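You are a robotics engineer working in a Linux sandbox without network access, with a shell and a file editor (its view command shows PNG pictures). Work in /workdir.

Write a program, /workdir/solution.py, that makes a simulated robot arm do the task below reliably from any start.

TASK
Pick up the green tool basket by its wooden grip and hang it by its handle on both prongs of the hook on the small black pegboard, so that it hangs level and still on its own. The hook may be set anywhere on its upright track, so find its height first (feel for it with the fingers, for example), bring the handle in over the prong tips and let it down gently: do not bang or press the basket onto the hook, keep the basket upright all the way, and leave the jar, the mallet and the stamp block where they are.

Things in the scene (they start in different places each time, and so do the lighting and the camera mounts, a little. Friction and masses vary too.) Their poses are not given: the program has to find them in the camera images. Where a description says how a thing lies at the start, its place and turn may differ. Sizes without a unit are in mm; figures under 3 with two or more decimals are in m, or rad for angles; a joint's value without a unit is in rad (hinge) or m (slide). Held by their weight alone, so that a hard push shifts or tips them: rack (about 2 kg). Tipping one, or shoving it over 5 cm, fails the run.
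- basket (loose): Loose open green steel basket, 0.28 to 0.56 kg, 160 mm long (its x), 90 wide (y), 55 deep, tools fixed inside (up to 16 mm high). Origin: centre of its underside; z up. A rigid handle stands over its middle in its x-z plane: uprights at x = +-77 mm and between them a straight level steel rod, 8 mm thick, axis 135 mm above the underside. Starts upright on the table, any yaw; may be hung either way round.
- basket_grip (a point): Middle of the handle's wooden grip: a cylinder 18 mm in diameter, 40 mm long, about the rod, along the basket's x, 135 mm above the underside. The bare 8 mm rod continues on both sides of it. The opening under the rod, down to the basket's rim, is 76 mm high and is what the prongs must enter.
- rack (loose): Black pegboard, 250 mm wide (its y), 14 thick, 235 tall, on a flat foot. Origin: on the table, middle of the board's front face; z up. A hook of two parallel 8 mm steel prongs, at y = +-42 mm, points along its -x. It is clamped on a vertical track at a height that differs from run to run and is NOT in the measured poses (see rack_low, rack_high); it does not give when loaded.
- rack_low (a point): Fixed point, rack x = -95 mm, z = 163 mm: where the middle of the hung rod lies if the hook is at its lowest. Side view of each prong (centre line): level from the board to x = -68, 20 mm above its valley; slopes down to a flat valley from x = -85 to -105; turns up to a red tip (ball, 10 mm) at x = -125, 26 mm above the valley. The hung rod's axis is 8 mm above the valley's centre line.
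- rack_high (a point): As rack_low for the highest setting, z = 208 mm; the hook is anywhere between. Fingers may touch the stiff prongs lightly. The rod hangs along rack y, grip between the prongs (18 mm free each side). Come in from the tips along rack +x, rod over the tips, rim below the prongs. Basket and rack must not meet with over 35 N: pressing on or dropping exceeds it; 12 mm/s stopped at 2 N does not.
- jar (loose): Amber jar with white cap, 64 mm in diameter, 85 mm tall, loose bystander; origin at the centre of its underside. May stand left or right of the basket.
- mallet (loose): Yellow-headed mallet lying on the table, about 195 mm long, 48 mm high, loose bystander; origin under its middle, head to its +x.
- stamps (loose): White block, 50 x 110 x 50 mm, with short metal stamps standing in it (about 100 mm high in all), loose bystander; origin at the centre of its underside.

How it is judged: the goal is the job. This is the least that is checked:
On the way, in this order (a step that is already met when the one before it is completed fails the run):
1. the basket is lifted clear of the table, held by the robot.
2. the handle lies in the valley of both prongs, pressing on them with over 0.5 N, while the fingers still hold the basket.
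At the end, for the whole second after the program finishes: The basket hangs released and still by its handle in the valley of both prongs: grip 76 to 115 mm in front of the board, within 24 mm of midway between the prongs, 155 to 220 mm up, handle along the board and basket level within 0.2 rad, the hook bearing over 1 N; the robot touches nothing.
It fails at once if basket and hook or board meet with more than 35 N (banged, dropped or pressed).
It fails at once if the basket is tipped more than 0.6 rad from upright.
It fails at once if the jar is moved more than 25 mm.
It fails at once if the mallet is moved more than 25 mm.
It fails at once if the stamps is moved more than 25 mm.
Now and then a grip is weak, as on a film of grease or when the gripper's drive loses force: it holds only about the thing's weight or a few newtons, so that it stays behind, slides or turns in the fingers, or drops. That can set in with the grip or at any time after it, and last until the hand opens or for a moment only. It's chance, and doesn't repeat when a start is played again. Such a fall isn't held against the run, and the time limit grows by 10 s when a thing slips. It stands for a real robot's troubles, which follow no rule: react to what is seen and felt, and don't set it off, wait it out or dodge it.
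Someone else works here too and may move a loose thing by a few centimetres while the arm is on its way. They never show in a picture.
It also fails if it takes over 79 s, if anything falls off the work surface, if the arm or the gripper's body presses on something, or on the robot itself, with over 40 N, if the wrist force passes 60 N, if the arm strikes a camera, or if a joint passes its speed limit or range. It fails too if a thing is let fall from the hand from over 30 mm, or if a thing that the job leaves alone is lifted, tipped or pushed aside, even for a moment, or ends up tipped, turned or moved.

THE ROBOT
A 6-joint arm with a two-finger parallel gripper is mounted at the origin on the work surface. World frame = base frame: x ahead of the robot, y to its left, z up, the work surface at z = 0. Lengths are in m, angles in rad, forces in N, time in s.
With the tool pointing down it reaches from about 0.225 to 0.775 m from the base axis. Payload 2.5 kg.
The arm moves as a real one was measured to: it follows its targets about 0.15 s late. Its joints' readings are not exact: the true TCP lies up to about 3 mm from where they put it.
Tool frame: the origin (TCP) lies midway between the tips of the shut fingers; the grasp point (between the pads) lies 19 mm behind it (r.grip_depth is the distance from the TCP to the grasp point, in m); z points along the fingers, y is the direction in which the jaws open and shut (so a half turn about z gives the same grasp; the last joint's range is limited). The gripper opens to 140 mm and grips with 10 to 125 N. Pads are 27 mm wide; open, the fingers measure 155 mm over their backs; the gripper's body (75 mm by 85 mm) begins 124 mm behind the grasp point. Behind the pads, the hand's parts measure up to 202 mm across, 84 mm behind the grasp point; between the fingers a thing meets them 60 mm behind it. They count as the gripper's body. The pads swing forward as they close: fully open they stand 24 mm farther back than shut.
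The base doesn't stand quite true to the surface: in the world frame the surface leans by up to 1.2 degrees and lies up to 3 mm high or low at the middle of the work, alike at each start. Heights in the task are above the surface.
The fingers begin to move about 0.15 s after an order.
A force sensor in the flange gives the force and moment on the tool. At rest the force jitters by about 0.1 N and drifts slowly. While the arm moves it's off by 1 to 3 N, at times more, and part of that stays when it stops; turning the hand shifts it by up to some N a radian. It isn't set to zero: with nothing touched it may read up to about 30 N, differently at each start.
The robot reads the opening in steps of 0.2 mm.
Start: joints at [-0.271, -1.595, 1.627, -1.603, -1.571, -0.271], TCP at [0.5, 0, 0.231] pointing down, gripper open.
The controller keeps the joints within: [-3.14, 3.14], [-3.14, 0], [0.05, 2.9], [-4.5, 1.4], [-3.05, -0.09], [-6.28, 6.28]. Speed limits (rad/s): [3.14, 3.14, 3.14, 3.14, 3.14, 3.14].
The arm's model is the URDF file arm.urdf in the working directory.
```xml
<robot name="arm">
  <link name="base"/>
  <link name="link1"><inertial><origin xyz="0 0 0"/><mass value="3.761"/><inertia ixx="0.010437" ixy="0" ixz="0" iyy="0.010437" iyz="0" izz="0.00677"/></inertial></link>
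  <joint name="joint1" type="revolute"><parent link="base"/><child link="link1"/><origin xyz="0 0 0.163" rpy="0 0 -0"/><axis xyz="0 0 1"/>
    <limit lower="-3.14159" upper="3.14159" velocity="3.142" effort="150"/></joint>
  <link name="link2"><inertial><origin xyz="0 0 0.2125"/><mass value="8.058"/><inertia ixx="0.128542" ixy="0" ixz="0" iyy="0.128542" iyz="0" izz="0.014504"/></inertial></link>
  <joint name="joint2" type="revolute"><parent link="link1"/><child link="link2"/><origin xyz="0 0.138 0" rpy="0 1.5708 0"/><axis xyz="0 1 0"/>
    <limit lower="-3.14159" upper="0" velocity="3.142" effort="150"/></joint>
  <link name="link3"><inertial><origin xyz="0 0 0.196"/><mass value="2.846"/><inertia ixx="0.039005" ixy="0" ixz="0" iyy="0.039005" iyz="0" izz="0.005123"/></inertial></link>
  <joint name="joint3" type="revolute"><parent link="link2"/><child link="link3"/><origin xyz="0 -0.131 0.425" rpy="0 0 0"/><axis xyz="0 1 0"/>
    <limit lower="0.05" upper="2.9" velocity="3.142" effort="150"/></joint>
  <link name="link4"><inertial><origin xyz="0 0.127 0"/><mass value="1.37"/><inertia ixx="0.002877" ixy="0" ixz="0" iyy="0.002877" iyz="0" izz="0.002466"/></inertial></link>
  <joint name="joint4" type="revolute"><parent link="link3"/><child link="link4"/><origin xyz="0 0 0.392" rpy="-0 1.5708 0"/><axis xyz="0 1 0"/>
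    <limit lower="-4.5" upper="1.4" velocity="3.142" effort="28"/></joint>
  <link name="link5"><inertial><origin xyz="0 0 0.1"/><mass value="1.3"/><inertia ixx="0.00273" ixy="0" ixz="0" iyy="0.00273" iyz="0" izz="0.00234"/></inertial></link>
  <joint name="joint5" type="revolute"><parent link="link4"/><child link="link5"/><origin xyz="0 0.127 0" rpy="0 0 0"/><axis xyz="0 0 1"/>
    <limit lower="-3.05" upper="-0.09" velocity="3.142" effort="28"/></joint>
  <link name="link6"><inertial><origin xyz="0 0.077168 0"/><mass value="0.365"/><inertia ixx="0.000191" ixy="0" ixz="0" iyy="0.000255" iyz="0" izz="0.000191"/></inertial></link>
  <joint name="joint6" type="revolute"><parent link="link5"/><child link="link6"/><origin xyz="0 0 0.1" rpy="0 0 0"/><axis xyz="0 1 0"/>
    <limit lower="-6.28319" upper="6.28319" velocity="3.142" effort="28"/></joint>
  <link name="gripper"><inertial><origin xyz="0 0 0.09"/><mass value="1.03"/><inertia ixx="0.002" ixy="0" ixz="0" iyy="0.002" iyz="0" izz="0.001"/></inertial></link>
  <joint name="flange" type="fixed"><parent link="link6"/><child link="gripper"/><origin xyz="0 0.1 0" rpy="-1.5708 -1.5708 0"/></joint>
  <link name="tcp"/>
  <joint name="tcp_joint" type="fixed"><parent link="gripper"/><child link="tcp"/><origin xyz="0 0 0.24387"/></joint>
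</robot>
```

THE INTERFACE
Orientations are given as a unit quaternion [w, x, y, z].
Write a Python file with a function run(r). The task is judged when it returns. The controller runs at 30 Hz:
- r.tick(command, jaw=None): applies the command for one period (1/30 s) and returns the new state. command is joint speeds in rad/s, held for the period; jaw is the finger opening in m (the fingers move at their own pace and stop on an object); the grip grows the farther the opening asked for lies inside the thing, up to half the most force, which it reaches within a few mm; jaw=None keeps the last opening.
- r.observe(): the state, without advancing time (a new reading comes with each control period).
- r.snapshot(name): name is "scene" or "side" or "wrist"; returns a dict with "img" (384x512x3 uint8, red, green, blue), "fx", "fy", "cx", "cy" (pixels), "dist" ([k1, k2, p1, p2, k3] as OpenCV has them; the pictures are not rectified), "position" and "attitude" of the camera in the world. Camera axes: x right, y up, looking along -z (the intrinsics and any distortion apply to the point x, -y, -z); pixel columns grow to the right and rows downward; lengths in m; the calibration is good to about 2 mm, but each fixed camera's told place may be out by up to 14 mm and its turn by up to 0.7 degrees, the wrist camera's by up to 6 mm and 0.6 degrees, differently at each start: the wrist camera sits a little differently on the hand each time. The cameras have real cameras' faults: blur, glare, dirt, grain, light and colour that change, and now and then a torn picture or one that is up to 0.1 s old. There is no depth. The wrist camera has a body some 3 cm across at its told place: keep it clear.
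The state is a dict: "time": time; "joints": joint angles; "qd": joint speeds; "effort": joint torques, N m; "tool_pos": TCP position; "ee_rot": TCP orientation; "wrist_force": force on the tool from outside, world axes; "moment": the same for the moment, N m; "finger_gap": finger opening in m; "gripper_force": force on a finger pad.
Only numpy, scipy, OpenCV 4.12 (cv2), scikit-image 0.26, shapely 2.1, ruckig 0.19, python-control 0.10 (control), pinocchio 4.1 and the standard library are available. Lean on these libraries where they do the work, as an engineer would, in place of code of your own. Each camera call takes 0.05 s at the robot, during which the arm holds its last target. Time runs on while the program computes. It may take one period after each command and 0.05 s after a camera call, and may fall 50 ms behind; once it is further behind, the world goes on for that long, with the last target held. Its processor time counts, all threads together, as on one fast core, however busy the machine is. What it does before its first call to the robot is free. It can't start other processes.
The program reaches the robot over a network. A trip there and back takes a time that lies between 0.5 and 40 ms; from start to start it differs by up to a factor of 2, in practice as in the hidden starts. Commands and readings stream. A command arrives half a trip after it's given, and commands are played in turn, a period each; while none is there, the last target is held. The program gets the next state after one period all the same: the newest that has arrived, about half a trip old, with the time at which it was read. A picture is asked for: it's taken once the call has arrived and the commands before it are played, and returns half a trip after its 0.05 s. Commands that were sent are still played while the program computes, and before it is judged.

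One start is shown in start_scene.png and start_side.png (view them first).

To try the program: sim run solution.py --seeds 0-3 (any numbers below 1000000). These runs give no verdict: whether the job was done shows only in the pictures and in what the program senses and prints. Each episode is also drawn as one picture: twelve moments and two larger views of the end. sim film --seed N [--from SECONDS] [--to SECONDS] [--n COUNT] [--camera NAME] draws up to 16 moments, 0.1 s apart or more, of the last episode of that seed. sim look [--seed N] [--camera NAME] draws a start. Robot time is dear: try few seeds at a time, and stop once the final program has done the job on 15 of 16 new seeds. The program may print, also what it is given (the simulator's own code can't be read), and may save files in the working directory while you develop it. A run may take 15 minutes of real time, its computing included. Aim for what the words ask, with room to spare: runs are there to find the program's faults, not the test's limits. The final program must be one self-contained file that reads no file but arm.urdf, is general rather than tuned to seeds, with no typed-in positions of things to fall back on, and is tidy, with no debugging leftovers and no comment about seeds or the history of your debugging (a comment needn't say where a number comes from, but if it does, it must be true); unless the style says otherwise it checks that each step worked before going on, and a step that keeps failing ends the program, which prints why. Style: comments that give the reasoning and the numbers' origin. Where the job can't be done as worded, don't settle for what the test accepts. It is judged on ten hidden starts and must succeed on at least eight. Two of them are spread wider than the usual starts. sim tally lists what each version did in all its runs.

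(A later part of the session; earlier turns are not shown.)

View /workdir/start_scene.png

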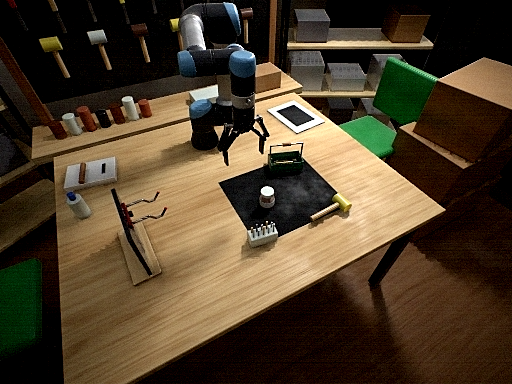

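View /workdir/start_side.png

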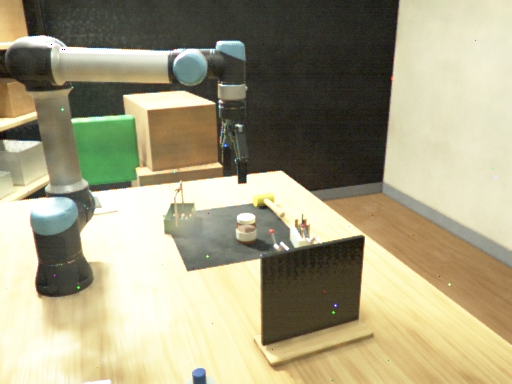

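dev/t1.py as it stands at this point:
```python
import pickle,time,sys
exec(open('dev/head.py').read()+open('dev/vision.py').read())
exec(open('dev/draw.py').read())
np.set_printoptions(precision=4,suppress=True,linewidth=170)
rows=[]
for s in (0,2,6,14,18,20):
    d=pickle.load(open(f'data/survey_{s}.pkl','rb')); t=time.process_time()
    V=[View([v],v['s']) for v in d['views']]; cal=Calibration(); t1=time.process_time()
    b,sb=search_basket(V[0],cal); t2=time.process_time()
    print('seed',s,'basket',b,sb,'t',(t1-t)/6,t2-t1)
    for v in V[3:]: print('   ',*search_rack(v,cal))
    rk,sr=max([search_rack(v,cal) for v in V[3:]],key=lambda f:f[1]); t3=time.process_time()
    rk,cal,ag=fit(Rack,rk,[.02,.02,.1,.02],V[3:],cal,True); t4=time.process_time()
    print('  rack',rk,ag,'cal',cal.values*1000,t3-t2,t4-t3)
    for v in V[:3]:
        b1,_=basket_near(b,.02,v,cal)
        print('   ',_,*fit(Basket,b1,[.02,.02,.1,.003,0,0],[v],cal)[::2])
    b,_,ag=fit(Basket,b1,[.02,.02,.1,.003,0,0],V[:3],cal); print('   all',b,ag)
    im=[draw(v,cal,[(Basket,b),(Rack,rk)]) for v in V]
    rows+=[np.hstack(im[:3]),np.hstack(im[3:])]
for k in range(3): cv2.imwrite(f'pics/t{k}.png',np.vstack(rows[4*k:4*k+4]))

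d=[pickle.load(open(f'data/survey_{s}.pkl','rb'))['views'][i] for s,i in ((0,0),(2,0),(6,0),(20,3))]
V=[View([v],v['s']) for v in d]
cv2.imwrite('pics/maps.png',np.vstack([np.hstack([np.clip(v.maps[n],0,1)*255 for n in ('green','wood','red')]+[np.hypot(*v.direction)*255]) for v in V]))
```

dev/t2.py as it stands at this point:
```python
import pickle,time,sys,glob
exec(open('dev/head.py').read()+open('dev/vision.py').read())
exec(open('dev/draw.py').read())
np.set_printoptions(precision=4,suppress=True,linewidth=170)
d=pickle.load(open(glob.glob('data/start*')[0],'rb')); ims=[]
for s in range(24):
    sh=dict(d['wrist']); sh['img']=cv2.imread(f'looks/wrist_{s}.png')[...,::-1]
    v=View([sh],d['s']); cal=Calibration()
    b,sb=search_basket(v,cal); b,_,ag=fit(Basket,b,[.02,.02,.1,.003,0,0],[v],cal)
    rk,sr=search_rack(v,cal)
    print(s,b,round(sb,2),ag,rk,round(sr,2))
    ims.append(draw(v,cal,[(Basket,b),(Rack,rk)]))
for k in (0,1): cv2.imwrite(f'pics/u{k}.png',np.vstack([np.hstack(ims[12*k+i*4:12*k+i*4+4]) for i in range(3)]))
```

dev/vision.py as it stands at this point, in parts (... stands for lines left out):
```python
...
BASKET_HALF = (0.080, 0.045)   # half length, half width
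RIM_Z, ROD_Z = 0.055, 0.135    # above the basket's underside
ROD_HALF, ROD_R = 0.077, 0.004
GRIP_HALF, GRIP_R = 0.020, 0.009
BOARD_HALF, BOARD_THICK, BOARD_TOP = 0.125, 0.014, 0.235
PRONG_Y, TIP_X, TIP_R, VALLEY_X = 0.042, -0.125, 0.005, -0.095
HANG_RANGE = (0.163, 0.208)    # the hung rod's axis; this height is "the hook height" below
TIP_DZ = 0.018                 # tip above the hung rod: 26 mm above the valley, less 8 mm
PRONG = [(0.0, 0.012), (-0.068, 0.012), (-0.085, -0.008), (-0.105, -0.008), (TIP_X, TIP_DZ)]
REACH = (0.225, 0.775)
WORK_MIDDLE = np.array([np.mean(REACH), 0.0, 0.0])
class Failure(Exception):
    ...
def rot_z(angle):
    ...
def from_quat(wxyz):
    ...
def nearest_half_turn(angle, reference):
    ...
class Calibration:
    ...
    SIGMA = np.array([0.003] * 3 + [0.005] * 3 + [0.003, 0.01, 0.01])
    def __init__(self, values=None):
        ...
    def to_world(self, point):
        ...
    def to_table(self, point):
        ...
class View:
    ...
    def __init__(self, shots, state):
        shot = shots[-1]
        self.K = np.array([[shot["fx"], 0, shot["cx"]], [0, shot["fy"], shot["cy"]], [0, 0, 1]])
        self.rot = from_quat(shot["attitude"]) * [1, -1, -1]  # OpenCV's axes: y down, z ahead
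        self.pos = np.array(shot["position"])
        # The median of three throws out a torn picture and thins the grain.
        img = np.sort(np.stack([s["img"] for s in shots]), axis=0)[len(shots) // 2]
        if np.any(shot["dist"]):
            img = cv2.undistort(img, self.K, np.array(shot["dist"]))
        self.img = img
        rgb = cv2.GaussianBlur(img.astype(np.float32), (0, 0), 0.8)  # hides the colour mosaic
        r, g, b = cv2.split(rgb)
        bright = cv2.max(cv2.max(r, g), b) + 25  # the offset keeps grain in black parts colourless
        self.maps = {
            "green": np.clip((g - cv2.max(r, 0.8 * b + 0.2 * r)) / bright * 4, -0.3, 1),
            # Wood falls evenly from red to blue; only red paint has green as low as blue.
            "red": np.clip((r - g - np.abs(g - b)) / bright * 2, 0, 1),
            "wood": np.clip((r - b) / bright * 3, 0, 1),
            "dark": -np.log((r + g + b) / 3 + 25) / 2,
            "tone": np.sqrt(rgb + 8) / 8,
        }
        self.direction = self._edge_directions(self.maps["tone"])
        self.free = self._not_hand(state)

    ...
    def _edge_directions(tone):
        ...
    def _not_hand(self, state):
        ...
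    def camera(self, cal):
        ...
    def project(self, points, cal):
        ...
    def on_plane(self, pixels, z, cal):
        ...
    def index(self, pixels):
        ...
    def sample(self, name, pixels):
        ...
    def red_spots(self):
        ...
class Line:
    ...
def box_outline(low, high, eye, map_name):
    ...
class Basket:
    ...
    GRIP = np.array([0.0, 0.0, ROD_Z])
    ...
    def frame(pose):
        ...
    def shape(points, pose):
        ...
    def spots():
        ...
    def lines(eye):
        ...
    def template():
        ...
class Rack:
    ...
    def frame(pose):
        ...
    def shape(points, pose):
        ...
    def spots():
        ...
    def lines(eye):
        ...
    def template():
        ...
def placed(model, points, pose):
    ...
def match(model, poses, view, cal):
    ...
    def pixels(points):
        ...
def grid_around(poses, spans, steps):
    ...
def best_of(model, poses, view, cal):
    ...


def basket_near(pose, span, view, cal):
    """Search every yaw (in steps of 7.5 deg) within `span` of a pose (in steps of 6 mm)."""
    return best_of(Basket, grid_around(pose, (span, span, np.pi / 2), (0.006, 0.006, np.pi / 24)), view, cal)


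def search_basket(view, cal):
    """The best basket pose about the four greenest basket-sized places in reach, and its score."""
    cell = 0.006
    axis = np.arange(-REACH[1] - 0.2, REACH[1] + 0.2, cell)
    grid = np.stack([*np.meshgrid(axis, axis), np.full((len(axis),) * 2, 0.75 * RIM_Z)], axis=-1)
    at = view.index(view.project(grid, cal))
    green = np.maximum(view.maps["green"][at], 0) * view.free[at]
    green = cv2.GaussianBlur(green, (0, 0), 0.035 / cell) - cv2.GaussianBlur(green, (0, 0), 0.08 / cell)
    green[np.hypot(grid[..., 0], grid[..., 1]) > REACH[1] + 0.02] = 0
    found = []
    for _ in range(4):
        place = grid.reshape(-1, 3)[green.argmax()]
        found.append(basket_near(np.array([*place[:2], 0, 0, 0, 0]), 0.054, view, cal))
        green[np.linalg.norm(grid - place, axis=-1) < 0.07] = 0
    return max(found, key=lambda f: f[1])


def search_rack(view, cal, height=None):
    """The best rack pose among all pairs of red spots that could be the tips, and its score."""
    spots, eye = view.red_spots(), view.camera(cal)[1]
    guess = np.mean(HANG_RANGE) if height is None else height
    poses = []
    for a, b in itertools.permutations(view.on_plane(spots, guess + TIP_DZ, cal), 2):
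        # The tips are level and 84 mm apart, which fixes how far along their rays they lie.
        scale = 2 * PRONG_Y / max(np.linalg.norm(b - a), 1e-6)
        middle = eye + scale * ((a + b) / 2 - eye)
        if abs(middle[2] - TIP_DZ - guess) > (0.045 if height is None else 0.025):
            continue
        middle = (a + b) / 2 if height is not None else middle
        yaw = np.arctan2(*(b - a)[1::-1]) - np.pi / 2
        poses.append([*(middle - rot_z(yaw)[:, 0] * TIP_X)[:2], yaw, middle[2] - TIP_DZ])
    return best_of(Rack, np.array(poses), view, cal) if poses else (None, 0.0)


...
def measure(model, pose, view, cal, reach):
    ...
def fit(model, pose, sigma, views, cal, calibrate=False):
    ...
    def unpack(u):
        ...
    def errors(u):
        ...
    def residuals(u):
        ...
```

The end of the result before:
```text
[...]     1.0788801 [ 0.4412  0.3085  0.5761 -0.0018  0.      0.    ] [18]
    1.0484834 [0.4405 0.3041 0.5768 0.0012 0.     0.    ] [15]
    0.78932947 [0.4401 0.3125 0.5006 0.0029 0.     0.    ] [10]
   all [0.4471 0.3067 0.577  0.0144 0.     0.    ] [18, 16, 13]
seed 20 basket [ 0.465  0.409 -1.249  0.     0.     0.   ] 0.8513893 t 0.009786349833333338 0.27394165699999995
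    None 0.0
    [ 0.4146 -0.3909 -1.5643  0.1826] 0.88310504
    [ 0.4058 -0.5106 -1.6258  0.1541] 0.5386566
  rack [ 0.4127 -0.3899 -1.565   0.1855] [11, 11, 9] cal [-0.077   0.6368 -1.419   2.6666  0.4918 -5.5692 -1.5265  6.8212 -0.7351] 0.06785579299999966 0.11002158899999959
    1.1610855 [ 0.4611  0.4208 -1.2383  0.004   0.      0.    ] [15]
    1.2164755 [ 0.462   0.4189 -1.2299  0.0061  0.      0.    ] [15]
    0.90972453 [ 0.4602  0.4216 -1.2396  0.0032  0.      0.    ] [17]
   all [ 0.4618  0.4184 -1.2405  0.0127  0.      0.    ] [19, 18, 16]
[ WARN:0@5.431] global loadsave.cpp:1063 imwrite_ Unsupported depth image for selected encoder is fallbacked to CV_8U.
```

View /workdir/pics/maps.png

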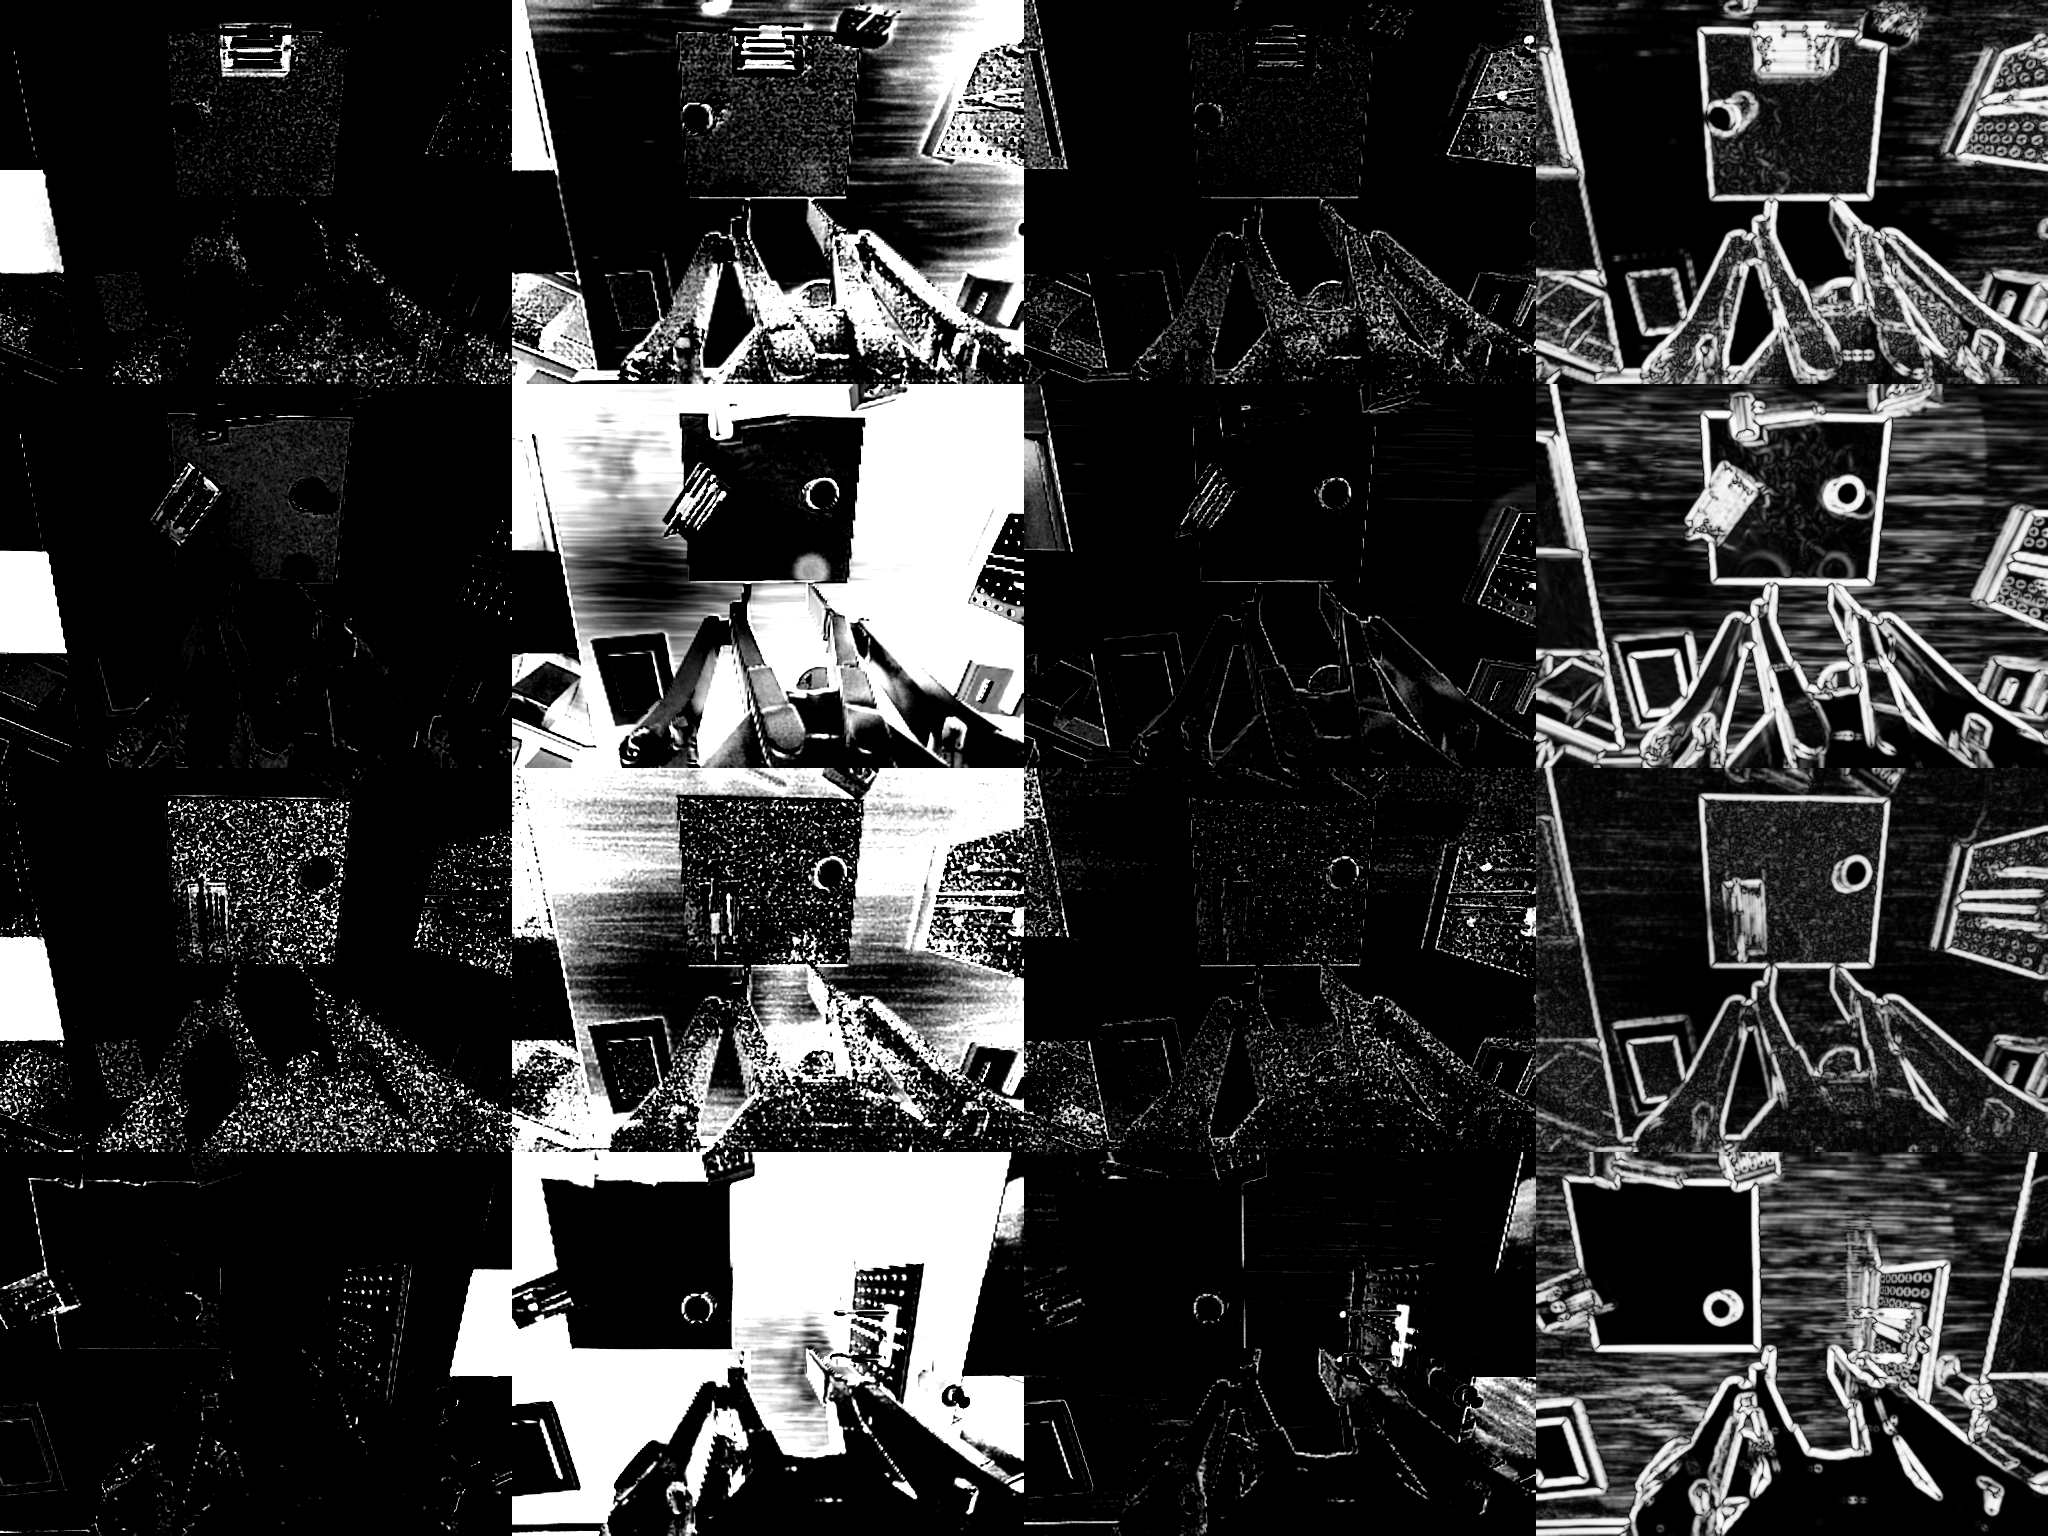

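```bash
cd /workdir; python3 - <<'E'
s=open('dev/vision.py').read()
a=s.index("def search_basket"); b=s.index("def search_rack")
s=s[:a]+'''def search_basket(view, cal):
    """The best basket pose in a view of the table, and its score.

    It is looked for around basket-sized patches of green and, as poor light takes the colour
    away, around patches of parallel edges (its long walls, the tools and the rod).
    """
    cell = 0.006
    axis = np.arange(-REACH[1] - 0.2, REACH[1] + 0.2, cell)
    grid = np.stack([*np.meshgrid(axis, axis), np.full((len(axis),) * 2, 0.75 * RIM_Z)], axis=-1)
    at = view.index(view.project(grid, cal))
    blur = lambda image, size: cv2.GaussianBlur(image[at] * view.free[at], (0, 0), size / cell)
    green = np.maximum(view.maps["green"], 0)
    cues = [blur(green, 0.035) - blur(green, 0.08), np.hypot(*(blur(d, 0.03) for d in view.direction))]
    untried = np.hypot(grid[..., 0], grid[..., 1]) < REACH[1] + 0.02
    found = []
    for cue in cues * 3:
        place = grid.reshape(-1, 3)[(cue * untried).argmax()]
        found.append(basket_near(np.array([*place[:2], 0, 0, 0, 0]), 0.054, view, cal))
        untried &= np.linalg.norm(grid - place, axis=-1) > 0.06
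    return max(found, key=lambda f: f[1])


'''+s[b:]
s=s.replace('''        bright = cv2.max(cv2.max(r, g), b) + 25  # the offset keeps grain in black parts colourless
''','''        # Colours are taken relative to brightness, plus an offset that keeps grain colourless.
        grain = np.median(np.abs(g - cv2.medianBlur(g, 5))[::4, ::4])
        bright = cv2.max(cv2.max(r, g), b) + np.float32(20 + 15 * grain)
''')
s=s.replace('''        img = np.sort(np.stack([s["img"] for s in shots]), axis=0)[len(shots) // 2]''','''        img = np.sort(np.stack([s["img"] for s in shots]), axis=0)[len(shots) // 2]''')
open('dev/vision.py','w').write(s)
E
export OMP_NUM_THREADS=1; python3 dev/t1.py 2>&1 | grep -E "seed|all|rack"; python3 dev/t2.py | cut -c1-75
```

```text
[ WARN:0@8.382] global loadsave.cpp:1063 imwrite_ Unsupported depth image for selected encoder is fallbacked to CV_8U.
seed 0 basket [0.679  0.179  1.5708 0.     0.     0.    ] 1.0830716 t 0.02392294483333335 0.49507206699999995
  rack [ 0.5716 -0.325  -1.8666  0.2028] [17, 10, 9] cal [-1.3411 -2.292  -1.8696  1.622   1.3389 -1.4889 -1.3028 10.9234 -3.6884] 0.05099867800000002 0.099487769
   all [0.6827 0.1817 1.5651 0.008  0.     0.    ] [19, 15, 18]
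seed 2 basket [ 0.525   0.351  -0.7254  0.      0.      0.    ] 0.9513557 t 0.024339536000000012 0.55391967
  rack [ 0.4002 -0.4377 -1.8296  0.1927] [13, 9, 12] cal [-1.6934 -2.5202 -2.0424  2.86   -3.4266 -6.6729 -1.4197 11.21   -1.258 ] 0.07279456000000017 0.11865204900000004
   all [ 0.5293  0.3582 -0.682   0.0102  0.      0.    ] [17, 19, 15]
seed 6 basket [0.461 0.295 0.03  0.    0.    0.   ] 0.8438337 t 0.01759552183333331 0.5960711270000001
  rack [ 0.5062 -0.2756 -1.649   0.2139] [15, 13, 8] cal [-2.8248  0.8618 -0.5999  3.7795  3.0207 -3.256  -0.7776 -4.8791 -3.4423] 0.05850926799999989 0.11118556700000015
   all [0.4609 0.2952 0.0413 0.0151 0.     0.    ] [20, 16, 12]
seed 14 basket [0.443  0.413  1.0172 0.     0.     0.    ] 1.0421373 t 0.025548798833333237 0.647550142
  rack [ 0.4412 -0.2612 -1.365   0.1994] [12, 15, 4] cal [-1.9882 -0.6186 -1.7951  0.1277 -0.1405 -2.4027 -1.6081  8.6882 -2.4883] 0.07802131100000054 0.13807020899999944
   all [0.4408 0.4177 0.9872 0.0041 0.     0.    ] [17, 14, 24]
seed 18 basket [0.441  0.303  0.5536 0.     0.     0.    ] 1.09137 t 0.02236586566666669 0.6750311489999996
  rack [ 0.5232 -0.3754 -1.8282  0.2108] [18, 17, 18] cal [-1.5606 -2.2523 -1.1371  1.5572 -0.8256 -8.6025 -0.5987  4.0271 -6.5028] 0.08572742000000044 0.13989970799999973
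   all [0.4471 0.3069 0.577  0.0141 0.     0.    ] [19, 15, 13]
seed 20 basket [ 0.461   0.421  -1.2381  0.      0.      0.    ] 1.1688827 t 0.014197429666666631 0.43461220500000053
  rack [ 0.4128 -0.3899 -1.5656  0.1857] [11, 11, 9] cal [-0.2314  0.7895 -1.4407  3.0111  0.7454 -5.513  -1.582   6.5591 -1.0081] 0.051712140999999434 0.07783075000000039
   all [ 0.4617  0.4187 -1.2465  0.009   0.      0.    ] [16, 15, 16]
0 [ 0.683   0.1806 -1.5689  0.001   0.      0.    ] 0.85 [22] [ 0.566  -0.3
1 [ 0.4724  0.286   1.2228 -0.0005  0.      0.    ] 1.06 [15] [ 0.6312 -0.3
2 [ 0.5304  0.3612 -0.6716 -0.0021  0.      0.    ] 0.89 [20] [0.6143 0.317
3 [ 0.5036  0.1231 -1.3407  0.0056  0.      0.    ] 1.07 [16] [ 0.5628 -0.0
4 [0.5045 0.1932 1.5863 0.0056 0.     0.    ] 1.22 [20] [ 0.6007 -0.3444 -1
5 [ 0.5033  0.1231 -0.358  -0.0007  0.      0.    ] 0.58 [8] [ 0.6087 -0.22
6 [ 0.4597  0.2979 -0.0054  0.0073  0.      0.    ] 0.92 [20] [ 0.4997 -0.1
7 [ 0.4989  0.3785 -0.46   -0.0023  0.      0.    ] 0.58 [12] [ 0.5361 -0.3
8 [ 0.4766  0.0279  1.3409 -0.0011  0.      0.    ] 1.01 [15] [ 0.6138  0.3
9 [ 0.5681  0.322  -0.3312 -0.0022  0.      0.    ] 0.79 [17] [ 0.6544  0.0
10 [ 0.4485  0.0551 -1.1267 -0.0006  0.      0.    ] 0.57 [7] None 0.0
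11 [ 0.4966  0.0846 -1.0342  0.0029  0.      0.    ] 0.96 [13] [ 0.5154  0.
12 [0.652  0.252  0.6242 0.0038 0.     0.    ] 1.02 [19] [ 0.5639 -0.2948 -
13 [0.5924 0.1709 0.4076 0.0017 0.     0.    ] 1.0 [16] [ 0.5932 -0.2357 -0
14 [0.4249 0.3649 1.5211 0.0006 0.     0.    ] 0.56 [18] [ 0.5159 -0.3723 -
15 [ 0.4971  0.023   1.4813 -0.0003  0.      0.    ] 0.96 [17] [0.7256 0.31
16 [0.6149 0.2649 1.3071 0.0023 0.     0.    ] 1.06 [14] [ 0.6403 -0.3712 -
17 [0.445  0.2224 0.4322 0.0007 0.     0.    ] 0.83 [9] [ 0.5748 -0.1014  1
18 [0.4443 0.3182 0.5725 0.001  0.     0.    ] 1.11 [13] [ 0.616  -0.2513  
19 [ 0.4895 -0.3639  1.2245 -0.0001  0.      0.    ] 0.55 [11] [ 0.5402 -0.
20 [ 0.4792  0.3752 -1.2488  0.0003  0.      0.    ] 0.62 [9] [ 0.568  -0.2
21 [0.5986 0.0286 0.9017 0.0073 0.     0.    ] 1.29 [18] [ 0.5467 -0.345  -
22 [ 0.6095  0.3193 -1.015   0.0051  0.      0.    ] 1.02 [14] [ 0.5572 -0.
23 [ 0.594   0.2398 -1.1715  0.0081  0.      0.    ] 0.9 [22] [ 0.5995 -0.2
```

```bash
cd /workdir; cat > dev/task.py <<'E'
# ------------------------------------------------------------------ the arm
DT = 1 / 30
HOLD_DEPTH = 0.024    # the rod is held this far behind the fingertips, 5 mm past the grasp point
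JAW_OPEN = 0.070      # 26 mm free on each side of the grip
JAW_SHUT = 0.008      # 10 mm inside the grip gives the full force, and shows a lost basket
JAW_RELEASE = 0.045


class Slipped(Failure):
    """The basket is no longer held as it was."""


class Arm:
    """Straight-line moves of the hold point, with the fingers pointing down.

    A pose is (x, y, z, yaw, lean about x, lean about y) in the world.
    """

    def __init__(self, r):
        self.model = pin.buildModelFromUrdf("arm.urdf")
        self.data, self.tcp = self.model.createData(), self.model.getFrameId("tcp")
        self.r, self.state = r, r.observe()
        self.joints = np.array(self.state["joints"])  # the target, which the arm trails
        self.pose = self.measured()
        self.jaw, self.holding = JAW_OPEN, False

    def measured(self):
        rot = from_quat(self.state["ee_rot"])
        lean = np.cross([0, 0, 1], -rot[:, 2])
        x_axis = pin.exp3(-lean) @ rot[:, 0]
        return np.r_[self.state["tool_pos"] - HOLD_DEPTH * rot[:, 2], np.arctan2(x_axis[1], x_axis[0]), lean[:2]]

    @staticmethod
    def rotation(pose):
        return pin.exp3(np.r_[pose[4:], 0.0]) @ rot_z(pose[3]) * [1, -1, -1]

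    def solve(self, pose):
        """Newton's method from the present joints, which keeps the arm's posture."""
        rot, q = self.rotation(pose), self.joints.copy()
        for _ in range(10):
            pin.framesForwardKinematics(self.model, self.data, q)
            now = self.data.oMf[self.tcp]
            error = np.r_[pose[:3] + HOLD_DEPTH * rot[:, 2] - now.translation, pin.log3(rot @ now.rotation.T)]
            if np.abs(error).max() < 1e-6:
                return q
            jacobian = pin.computeFrameJacobian(self.model, self.data, q, self.tcp, pin.LOCAL_WORLD_ALIGNED)
            q += np.linalg.solve(jacobian, error)
        raise Failure("a pose is out of the arm's reach")

    def step(self, pose=None):
        """One control period towards `pose`; raises Slipped if the jaws have closed on nothing."""
        pose = self.pose if pose is None else pose
        speed = (self.solve(pose) - self.joints) / DT
        speed /= max(1.0, np.abs(speed).max() / 2.6)  # stay under the limit of 3.14 rad/s
        self.state = self.r.tick(speed, self.jaw)
        self.joints, self.pose = self.joints + speed * DT, np.array(pose)

    def check_hold(self):
        if self.holding and self.state["finger_gap"] < 2 * GRIP_R - 0.004:
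            raise Slipped("the basket slid out of the fingers")

    def wait(self, seconds):
        """Hold still; returns the mean force and moment."""
        readings = []
        for _ in range(round(seconds / DT)):
            self.step()
            self.check_hold()
            readings.append(self.wrench())
        return np.mean(readings, axis=0)

    def wrench(self):
        return np.r_[self.state["wrist_force"], self.state["moment"]]

    def settle(self):
        """Wait until the arm has caught up with its target (to about 0.5 mm)."""
        for _ in range(30):
            self.wait(DT)
            if np.abs(self.state["joints"] - self.joints).max() < 0.001:
                return

    def move(self, goal, speed=0.45, accel=1.2, limit=None):
        """Move in a line. Returns False if it stopped early as the force changed by `limit`."""
        plan, path = InputParameter(6), Trajectory(6)
        plan.current_position, plan.target_position = list(self.pose), list(goal)
        # Turning is allowed 4 rad for each metre of travel: 1.8 rad/s at full speed.
        plan.max_velocity = [speed] * 3 + [4 * speed] * 3
        plan.max_acceleration = [accel] * 3 + [4 * accel] * 3
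        plan.max_jerk = [7 * accel] * 3 + [28 * accel] * 3
        plan.synchronization = Synchronization.Phase
        Ruckig(6).calculate(plan, path)
        zero, change = self.wrench()[:3], np.zeros(3)
        for t in np.arange(DT, path.duration + DT, DT):
            self.step(path.at_time(min(t, path.duration))[0])
            self.check_hold()
            change += 0.5 * (self.wrench()[:3] - zero - change)
            if limit and np.linalg.norm(change) > limit:
                self.take_back()
                return False
        return True

    def take_back(self):
        """Return the target to where the arm is now: it runs 0.15 s ahead, into the obstacle."""
        here = self.measured()
        here[3:] = self.pose[3:]
        for pose in np.linspace(self.pose, here, 3)[1:]:
            self.step(pose)

    def set_jaw(self, opening):
        """Order an opening and wait until the fingers have stopped; returns their gap."""
        self.jaw, gaps = opening, []
        while len(gaps) < 12 or (np.ptp(gaps[-4:]) > 0.0003 and len(gaps) < 75):
            self.step()
            gaps.append(self.state["finger_gap"])
        return gaps[-1]

    def look(self):
        self.settle()
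        shots = [self.r.snapshot("wrist") for _ in range(3)]
        self.step()
        return View(shots, self.state)


# ------------------------------------------------------------------ the job
ABOVE_RACK = BOARD_TOP + 0.05 + HOLD_DEPTH   # hold point with the fingertips 50 mm over the board
CARRY_Z = ROD_Z + 0.125                      # underside 25 mm over the tallest bystander
ENTRY_X = -0.195                             # rod here: the basket's wall is 20 mm off the tips
OVER_TIPS = 0.048     # rod above its hung height: 21 mm over the tips, rim 20 mm under the valleys
GOOD_MATCH = 0.7      # the real things scored 0.8 to 1.3 in full view, look-alikes under 0.6


class Job:
    def __init__(self, r):
        self.arm, self.cal = Arm(r), Calibration()
        self.rack = self.basket = None
        state, shot = self.arm.state, r.snapshot("wrist")
        # Where the camera sits beside the tool axis, in the frame of a hand with yaw 0.
        self.camera_offset = rot_z(-self.arm.pose[3]) @ (shot["position"] - state["tool_pos"]) * [1, 1, 0]

    def say(self, text):
        print(f"{self.arm.state['time']:5.1f} s  {text}")

    # -------------------------------------------------------------- places
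    def goal(self, point, yaw):
        """Arm pose for a hold point in the table frame, the hand square to the table."""
        return np.r_[self.cal.to_world(point), yaw, self.cal.lean]

    def here(self):
        return self.cal.to_table(self.arm.pose[:3])

    def rise_to(self, z, **how):
        if self.here()[2] < z - 0.002:
            self.arm.move(self.goal(np.r_[self.here()[:2], z], self.arm.pose[3]), **how)

    def at_rack(self, x, y, z):
        rot, pos = Rack.frame(self.rack)
        return rot @ [x, y, z] + pos

    def in_rack(self, point):
        rot, pos = Rack.frame(self.rack)
        return rot.T @ (point - pos)

    def hang_yaw(self):
        """Hand's x along the board, with the camera on the side away from the arm."""
        return nearest_half_turn(self.rack[2] + np.pi / 2, np.arctan2(self.rack[1], self.rack[0]))

    @staticmethod
    def within_reach(point):
        """The nearest place at that height that leaves the elbow well bent."""
        # From the URDF: the wrist is 0.157 m higher above the shoulder than the hold point is
        # above the table, and 0.1 m and 0.134 m off the tool; the two long links total 0.817 m.
        farthest = np.hypot(np.sqrt(0.79 ** 2 - (point[2] + 0.157) ** 2) + 0.1, 0.134)
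        radius = np.hypot(*point[:2])
        return np.r_[point[:2] * np.clip(radius, REACH[0] + 0.04, farthest) / radius, point[2]]

    def look_from(self, point, yaw):
        """A picture with the camera over (x, y) and the hold point at height z."""
        self.arm.move(self.goal(self.within_reach(point - rot_z(yaw) @ self.camera_offset), yaw))
        return self.arm.look()

    # -------------------------------------------------------------- finding things
    def survey(self):
        """Scan the reach from high up until the basket and the rack have both been seen."""
        seen = {"basket": (self.basket, 0.0), "rack": (self.rack, 0.0)}
        wanted = {name: search for name, search in (("basket", search_basket), ("rack", search_rack))
                  if seen[name][0] is None}
        for radius, bearing in ((0.53, 0.35), (0.53, -0.45), (0.45, -0.9), (0.66, -0.5),
                                (0.66, 0.3), (0.45, 0.9), (0.36, 0.0)):
            point = np.array([radius * np.cos(bearing), radius * np.sin(bearing), 0.45])
            view = self.look_from(point, bearing / 3)
            for name, search in list(wanted.items()):
                seen[name] = max(seen[name], search(view, self.cal), key=lambda f: f[1])
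                if seen[name][1] > GOOD_MATCH + 0.1:
                    del wanted[name]
            if not wanted:
                break
        for name in wanted:
            if seen[name][1] < 0.5:  # a doubtful match is still worth the closer look that follows
                raise Failure(f"the {name} is nowhere to be seen")
        self.basket, self.rack = seen["basket"][0], seen["rack"][0]

    def measure_rack(self):
        """Find the rack's pose and the hook's height, and calibrate the camera on it.

        Views from different places give the depth; turning the hand between them tells an error
        of the camera's seat, which turns with it, from one of the rack's place, which does not.
        """
        for _ in range(3):
            along, facing = self.hang_yaw(), nearest_half_turn(self.rack[2], self.hang_yaw() - 1)
            views = []
            for x, y, yaw in ((-0.24, 0, along), (-0.03, 0, along), (-0.08, 0.1, facing), (-0.08, -0.1, facing)):
                views.append(self.look_from(self.at_rack(x, y, ABOVE_RACK), yaw))
            start = max((search_rack(view, self.cal) for view in views), key=lambda f: f[1])
            if start[1] < GOOD_MATCH:
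                self.rack = None
                self.survey()
                continue
            self.rack, cal, agree = fit(Rack, start[0], [0.02, 0.02, 0.1, 0.02], views, self.cal, calibrate=True)
            self.say(f"rack at {self.rack[:3].round(3)}, hook height {self.rack[3]:.4f}, features {agree}")
            if min(agree) >= 8 and abs(self.rack[3] - np.clip(self.rack[3], *HANG_RANGE)) < 0.012:
                self.cal = cal
                return
        raise Failure("the views of the rack do not agree")

    def grasp_yaw(self):
        return nearest_half_turn(self.basket[2], self.hang_yaw())

    def refind_basket(self, view, span):
        """Update the basket's pose from a view; returns how far it changed, or None if unseen."""
        pose, score = basket_near(self.basket, span, view, self.cal)
        pose, _, (agree,) = fit(Basket, pose, [0.01, 0.01, 0.1, 0, 0, 0], [view], self.cal)
        self.say(f"basket at {pose[:4].round(4)}, match {score:.2f}, features {agree}")
        if score < 0.55 or agree < 7:
            return None
        turn = nearest_half_turn(pose[2] - self.basket[2], 0.0)
        change = np.hypot(*(pose - self.basket)[:2]) + abs(turn) * ROD_HALF
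        self.basket = pose
        return change

    # -------------------------------------------------------------- picking up
    def pick(self):
        arm = self.arm
        grip = lambda dz=0.0: np.r_[self.basket[:2], self.basket[3] + ROD_Z + dz]
        self.rise_to(ABOVE_RACK)
        view = self.look_from(np.r_[self.basket[:2], ABOVE_RACK], self.grasp_yaw())
        if self.refind_basket(view, 0.06) is None:
            self.basket = None
            raise Failure("the basket is not where it was seen")
        # Someone may move it meanwhile: go on only once two looks in a row agree.
        for _ in range(4):
            arm.move(self.goal(grip(HOLD_DEPTH + 0.03), self.grasp_yaw()))
            change = self.refind_basket(arm.look(), 0.048)
            if change is None:
                raise Failure("lost sight of the basket")
            if change < 0.008:
                break
        else:
            raise Failure("the basket does not stay put")
        if not arm.move(self.goal(grip(), self.grasp_yaw()), speed=0.08, accel=0.6, limit=10):
            raise Failure("the fingers met something on the way down to the grip")
        arm.settle()
        empty = arm.wait(0.2)
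        gap = arm.set_jaw(JAW_SHUT)
        if abs(gap - 2 * GRIP_R) > 0.004:
            raise Failure(f"the fingers closed to {gap * 1000:.0f} mm, which is not the grip")
        self.say(f"closed {gap} {arm.state['gripper_force']} {(arm.wait(0.2)-empty).round(2)}")
        self.in_hand(arm.look())
        arm.holding = True
        arm.move(self.goal(grip(0.02), arm.pose[3]), speed=0.06, accel=0.4)
        view = arm.look()
        self.weight = empty[2] - arm.wait(0.2)[2]
        self.say(f"lifted, weight {self.weight:.1f} N")
        self.in_hand(view)

    def in_hand(self, view):
        """Where the grip is from the hold point (hand's axes), and the basket's roll and pitch."""
        yaw = self.arm.pose[3]
        held = np.r_[self.here()[:2], yaw, self.here()[2] - ROD_Z, 0.0, 0.0]
        pose, _, (agree,) = fit(Basket, held, [0.005, 0.005, 0.02, 0.006, 0.06, 0.06], [view], self.cal)
        offset = rot_z(-yaw) @ (pose - held)[[0, 1, 3]]
        self.say(f"in hand {(offset*1000).round(1)} {(pose-held)[[2,4,5]].round(3)} {agree}")
        return offset

    # -------------------------------------------------------------- hanging
    def carry(self):
        arm, yaw = self.arm, self.hang_yaw()
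        self.rise_to(CARRY_Z, speed=0.25, accel=0.8)
        z = max(CARRY_Z, self.rack[3] + 0.09)
        back = -0.05 * rot_z(yaw)[:, 0]
        arm.move(self.goal(self.at_rack(ENTRY_X - 0.04, 0, z) + back, yaw), speed=0.3, accel=0.7)
        view = arm.look()
        self.in_hand(view)
        pose, score = search_rack(view, self.cal, self.rack[3])
        self.say(f"again {pose} {score}")
        pose, _, agree = fit(Rack, self.rack, [0.01, 0.01, 0.05, 0], [view], self.cal)
        self.say(f"again {pose-self.rack} {agree}")

    def enter(self):
        arm, yaw, hook = self.arm, self.hang_yaw(), self.rack[3]
        arm.move(self.goal(self.at_rack(ENTRY_X, 0, hook + 0.09), yaw), speed=0.15, accel=0.6)
        arm.settle()
        for x, z in ((ENTRY_X + 0.028, OVER_TIPS), (VALLEY_X, OVER_TIPS)):
            if not arm.move(self.goal(self.at_rack(x, 0, hook + z), yaw), speed=0.05, accel=0.4, limit=6):
                raise Failure("the basket met the hook on the way in")
        view = arm.look()
        self.in_hand(view)
        pose, _, agree = fit(Rack, self.rack, [0.01, 0.01, 0.05, 0], [view], self.cal)
        self.say(f"again {pose-self.rack} {agree}")

    def lower(self):
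        arm, yaw, hook = self.arm, self.hang_yaw(), self.rack[3]
        arm.move(self.goal(self.at_rack(VALLEY_X, 0, hook + 0.018), yaw), speed=0.03, accel=0.4, limit=4)
        arm.settle()
        zero = arm.wait(0.4)
        if arm.move(self.goal(self.at_rack(VALLEY_X, 0, hook - 0.02), yaw), speed=0.006, accel=0.2, limit=2):
            raise Failure("the handle did not meet the prongs")
        self.say(f"touch {self.here()[2]-hook:.4f}")
        for i in range(16):
            arm.wait(0.2)
            w = arm.wait(0.2) - zero
            m = w[3:] + np.cross([0, 0, 0.24387 - HOLD_DEPTH], w[:3])
            R = rot_z(-yaw)
            self.say(f"z {1000*(self.here()[2]-hook):.2f} F {(R@w[:3]).round(2)} M {(R@m).round(3)} raw {(R@w[3:]).round(3)}")
            if w[2] > 12: break
            arm.step(arm.pose - [0, 0, 0.0003, 0, 0, 0])
        arm.holding = False
        for jaw in np.linspace(0.014, 0.02, 45):
            arm.jaw = jaw
            arm.step()
            print(round(jaw,4), arm.state['finger_gap'], round(arm.state['gripper_force'],1), (arm.wrench()-zero).round(2))
        arm.set_jaw(JAW_RELEASE)
        self.rise_to(ABOVE_RACK, speed=0.15)
        for i in range(3):
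            view = self.look_from(self.at_rack(VALLEY_X, 0, ABOVE_RACK), yaw)
            hung = np.r_[self.at_rack(VALLEY_X, 0, 0)[:2], yaw, hook - ROD_Z, 0.0, 0.0]
            pose, _, agree = fit(Basket, hung, [0.01, 0.01, 0.05, 0.003, 0.1, 0.05], [view], self.cal)
            self.say(f"hung {(rot_z(-yaw)@(pose-hung)[[0,1,3]]*1000).round(1)} {(pose-hung)[[2,4,5]].round(3)} {agree}")


def run(r):
    job = Job(r)
    try:
        job.survey()
        job.measure_rack()
        print((job.cal.values*1000).round(1))
        job.pick()
        job.carry()
        job.enter()
        job.lower()
    except Failure as failure:
        job.say(f"giving up: {failure}")
E
cat > dev/logtail.py <<'E'


# ---- development recorder
import pickle as _pk, time as _t
_run, _look = run, Arm.look
_rec = dict(views=[], ticks=[])
_jobs = []
_init = Job.__init__
def _ji(self, r):
    _jobs.append(self); _init(self, r)
Job.__init__ = _ji
_vi = View.__init__
def _v(self, shots, state):
    _vi(self, shots, state)
    j = _jobs[-1]
    _rec['views'].append(dict(shots=shots, state=state, rack=j.rack, basket=j.basket, cal=j.cal.values, pose=j.arm.pose.copy(), holding=j.arm.holding))
View.__init__ = _v
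_st = Arm.step
def _s(self, pose=None):
    _st(self, pose); _rec['ticks'].append((self.state, self.pose.copy(), self.jaw))
Arm.step = _s
def run(r):
    try: _run(r)
    finally:
        j = _jobs[-1]; _rec.update(rack=j.rack, cal=j.cal.values)
        _pk.dump(_rec, open('/workdir/data/last.pkl', 'wb'))
E
cat > dev/go.sh <<'E'
#!/bin/bash
cd /workdir; cat dev/head.py dev/vision.py dev/task.py > solution.py; cat solution.py dev/logtail.py > dev/logged.py
for s in "$@"; do sim run dev/logged.py --seeds $s; mv data/last.pkl data/run_$s.pkl; done
E
chmod +x dev/go.sh; dev/go.sh 1
```

```text
seed 1: ran (18.51 s, 0.56 s of it while the program computed)
  peaks (forces smoothed over 0.04 s; joint_speed as a share of its limit): {'wrist_N': 4.8, 'joint_speed': 0.69}
  printed:
      9.6 s  rack at [ 0.638 -0.332 -1.301], hook height 0.1815, features [18, 14, 18, 18]
    [  2.4  -2.   -1.8   0.1   5.6  -7.2  -1.3   2.6 -10.4]
     12.1 s  basket at [0.4743 0.2667 1.2332 0.    ], match 1.34, features 16
     13.4 s  basket at [0.4752 0.2634 1.2187 0.    ], match 1.10, features 14
     15.4 s  closed 0.01568 61.4868526160717 [-0.49  0.07 -0.42  0.08  0.06  0.  ]
     15.6 s  in hand [-1.3  2.   9.6] [ 0.007 -0.003 -0.016] 7
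     16.8 s  lifted, weight 1.7 N
     16.8 s  in hand [ 0.  -3.8 -0.8] [ 0.004  0.065 -0.002] 7
     17.2 s  giving up: the basket slid out of the fingers
seed 1 drawn, picture: /workdir/pics/film_11_1.png
1 run
```

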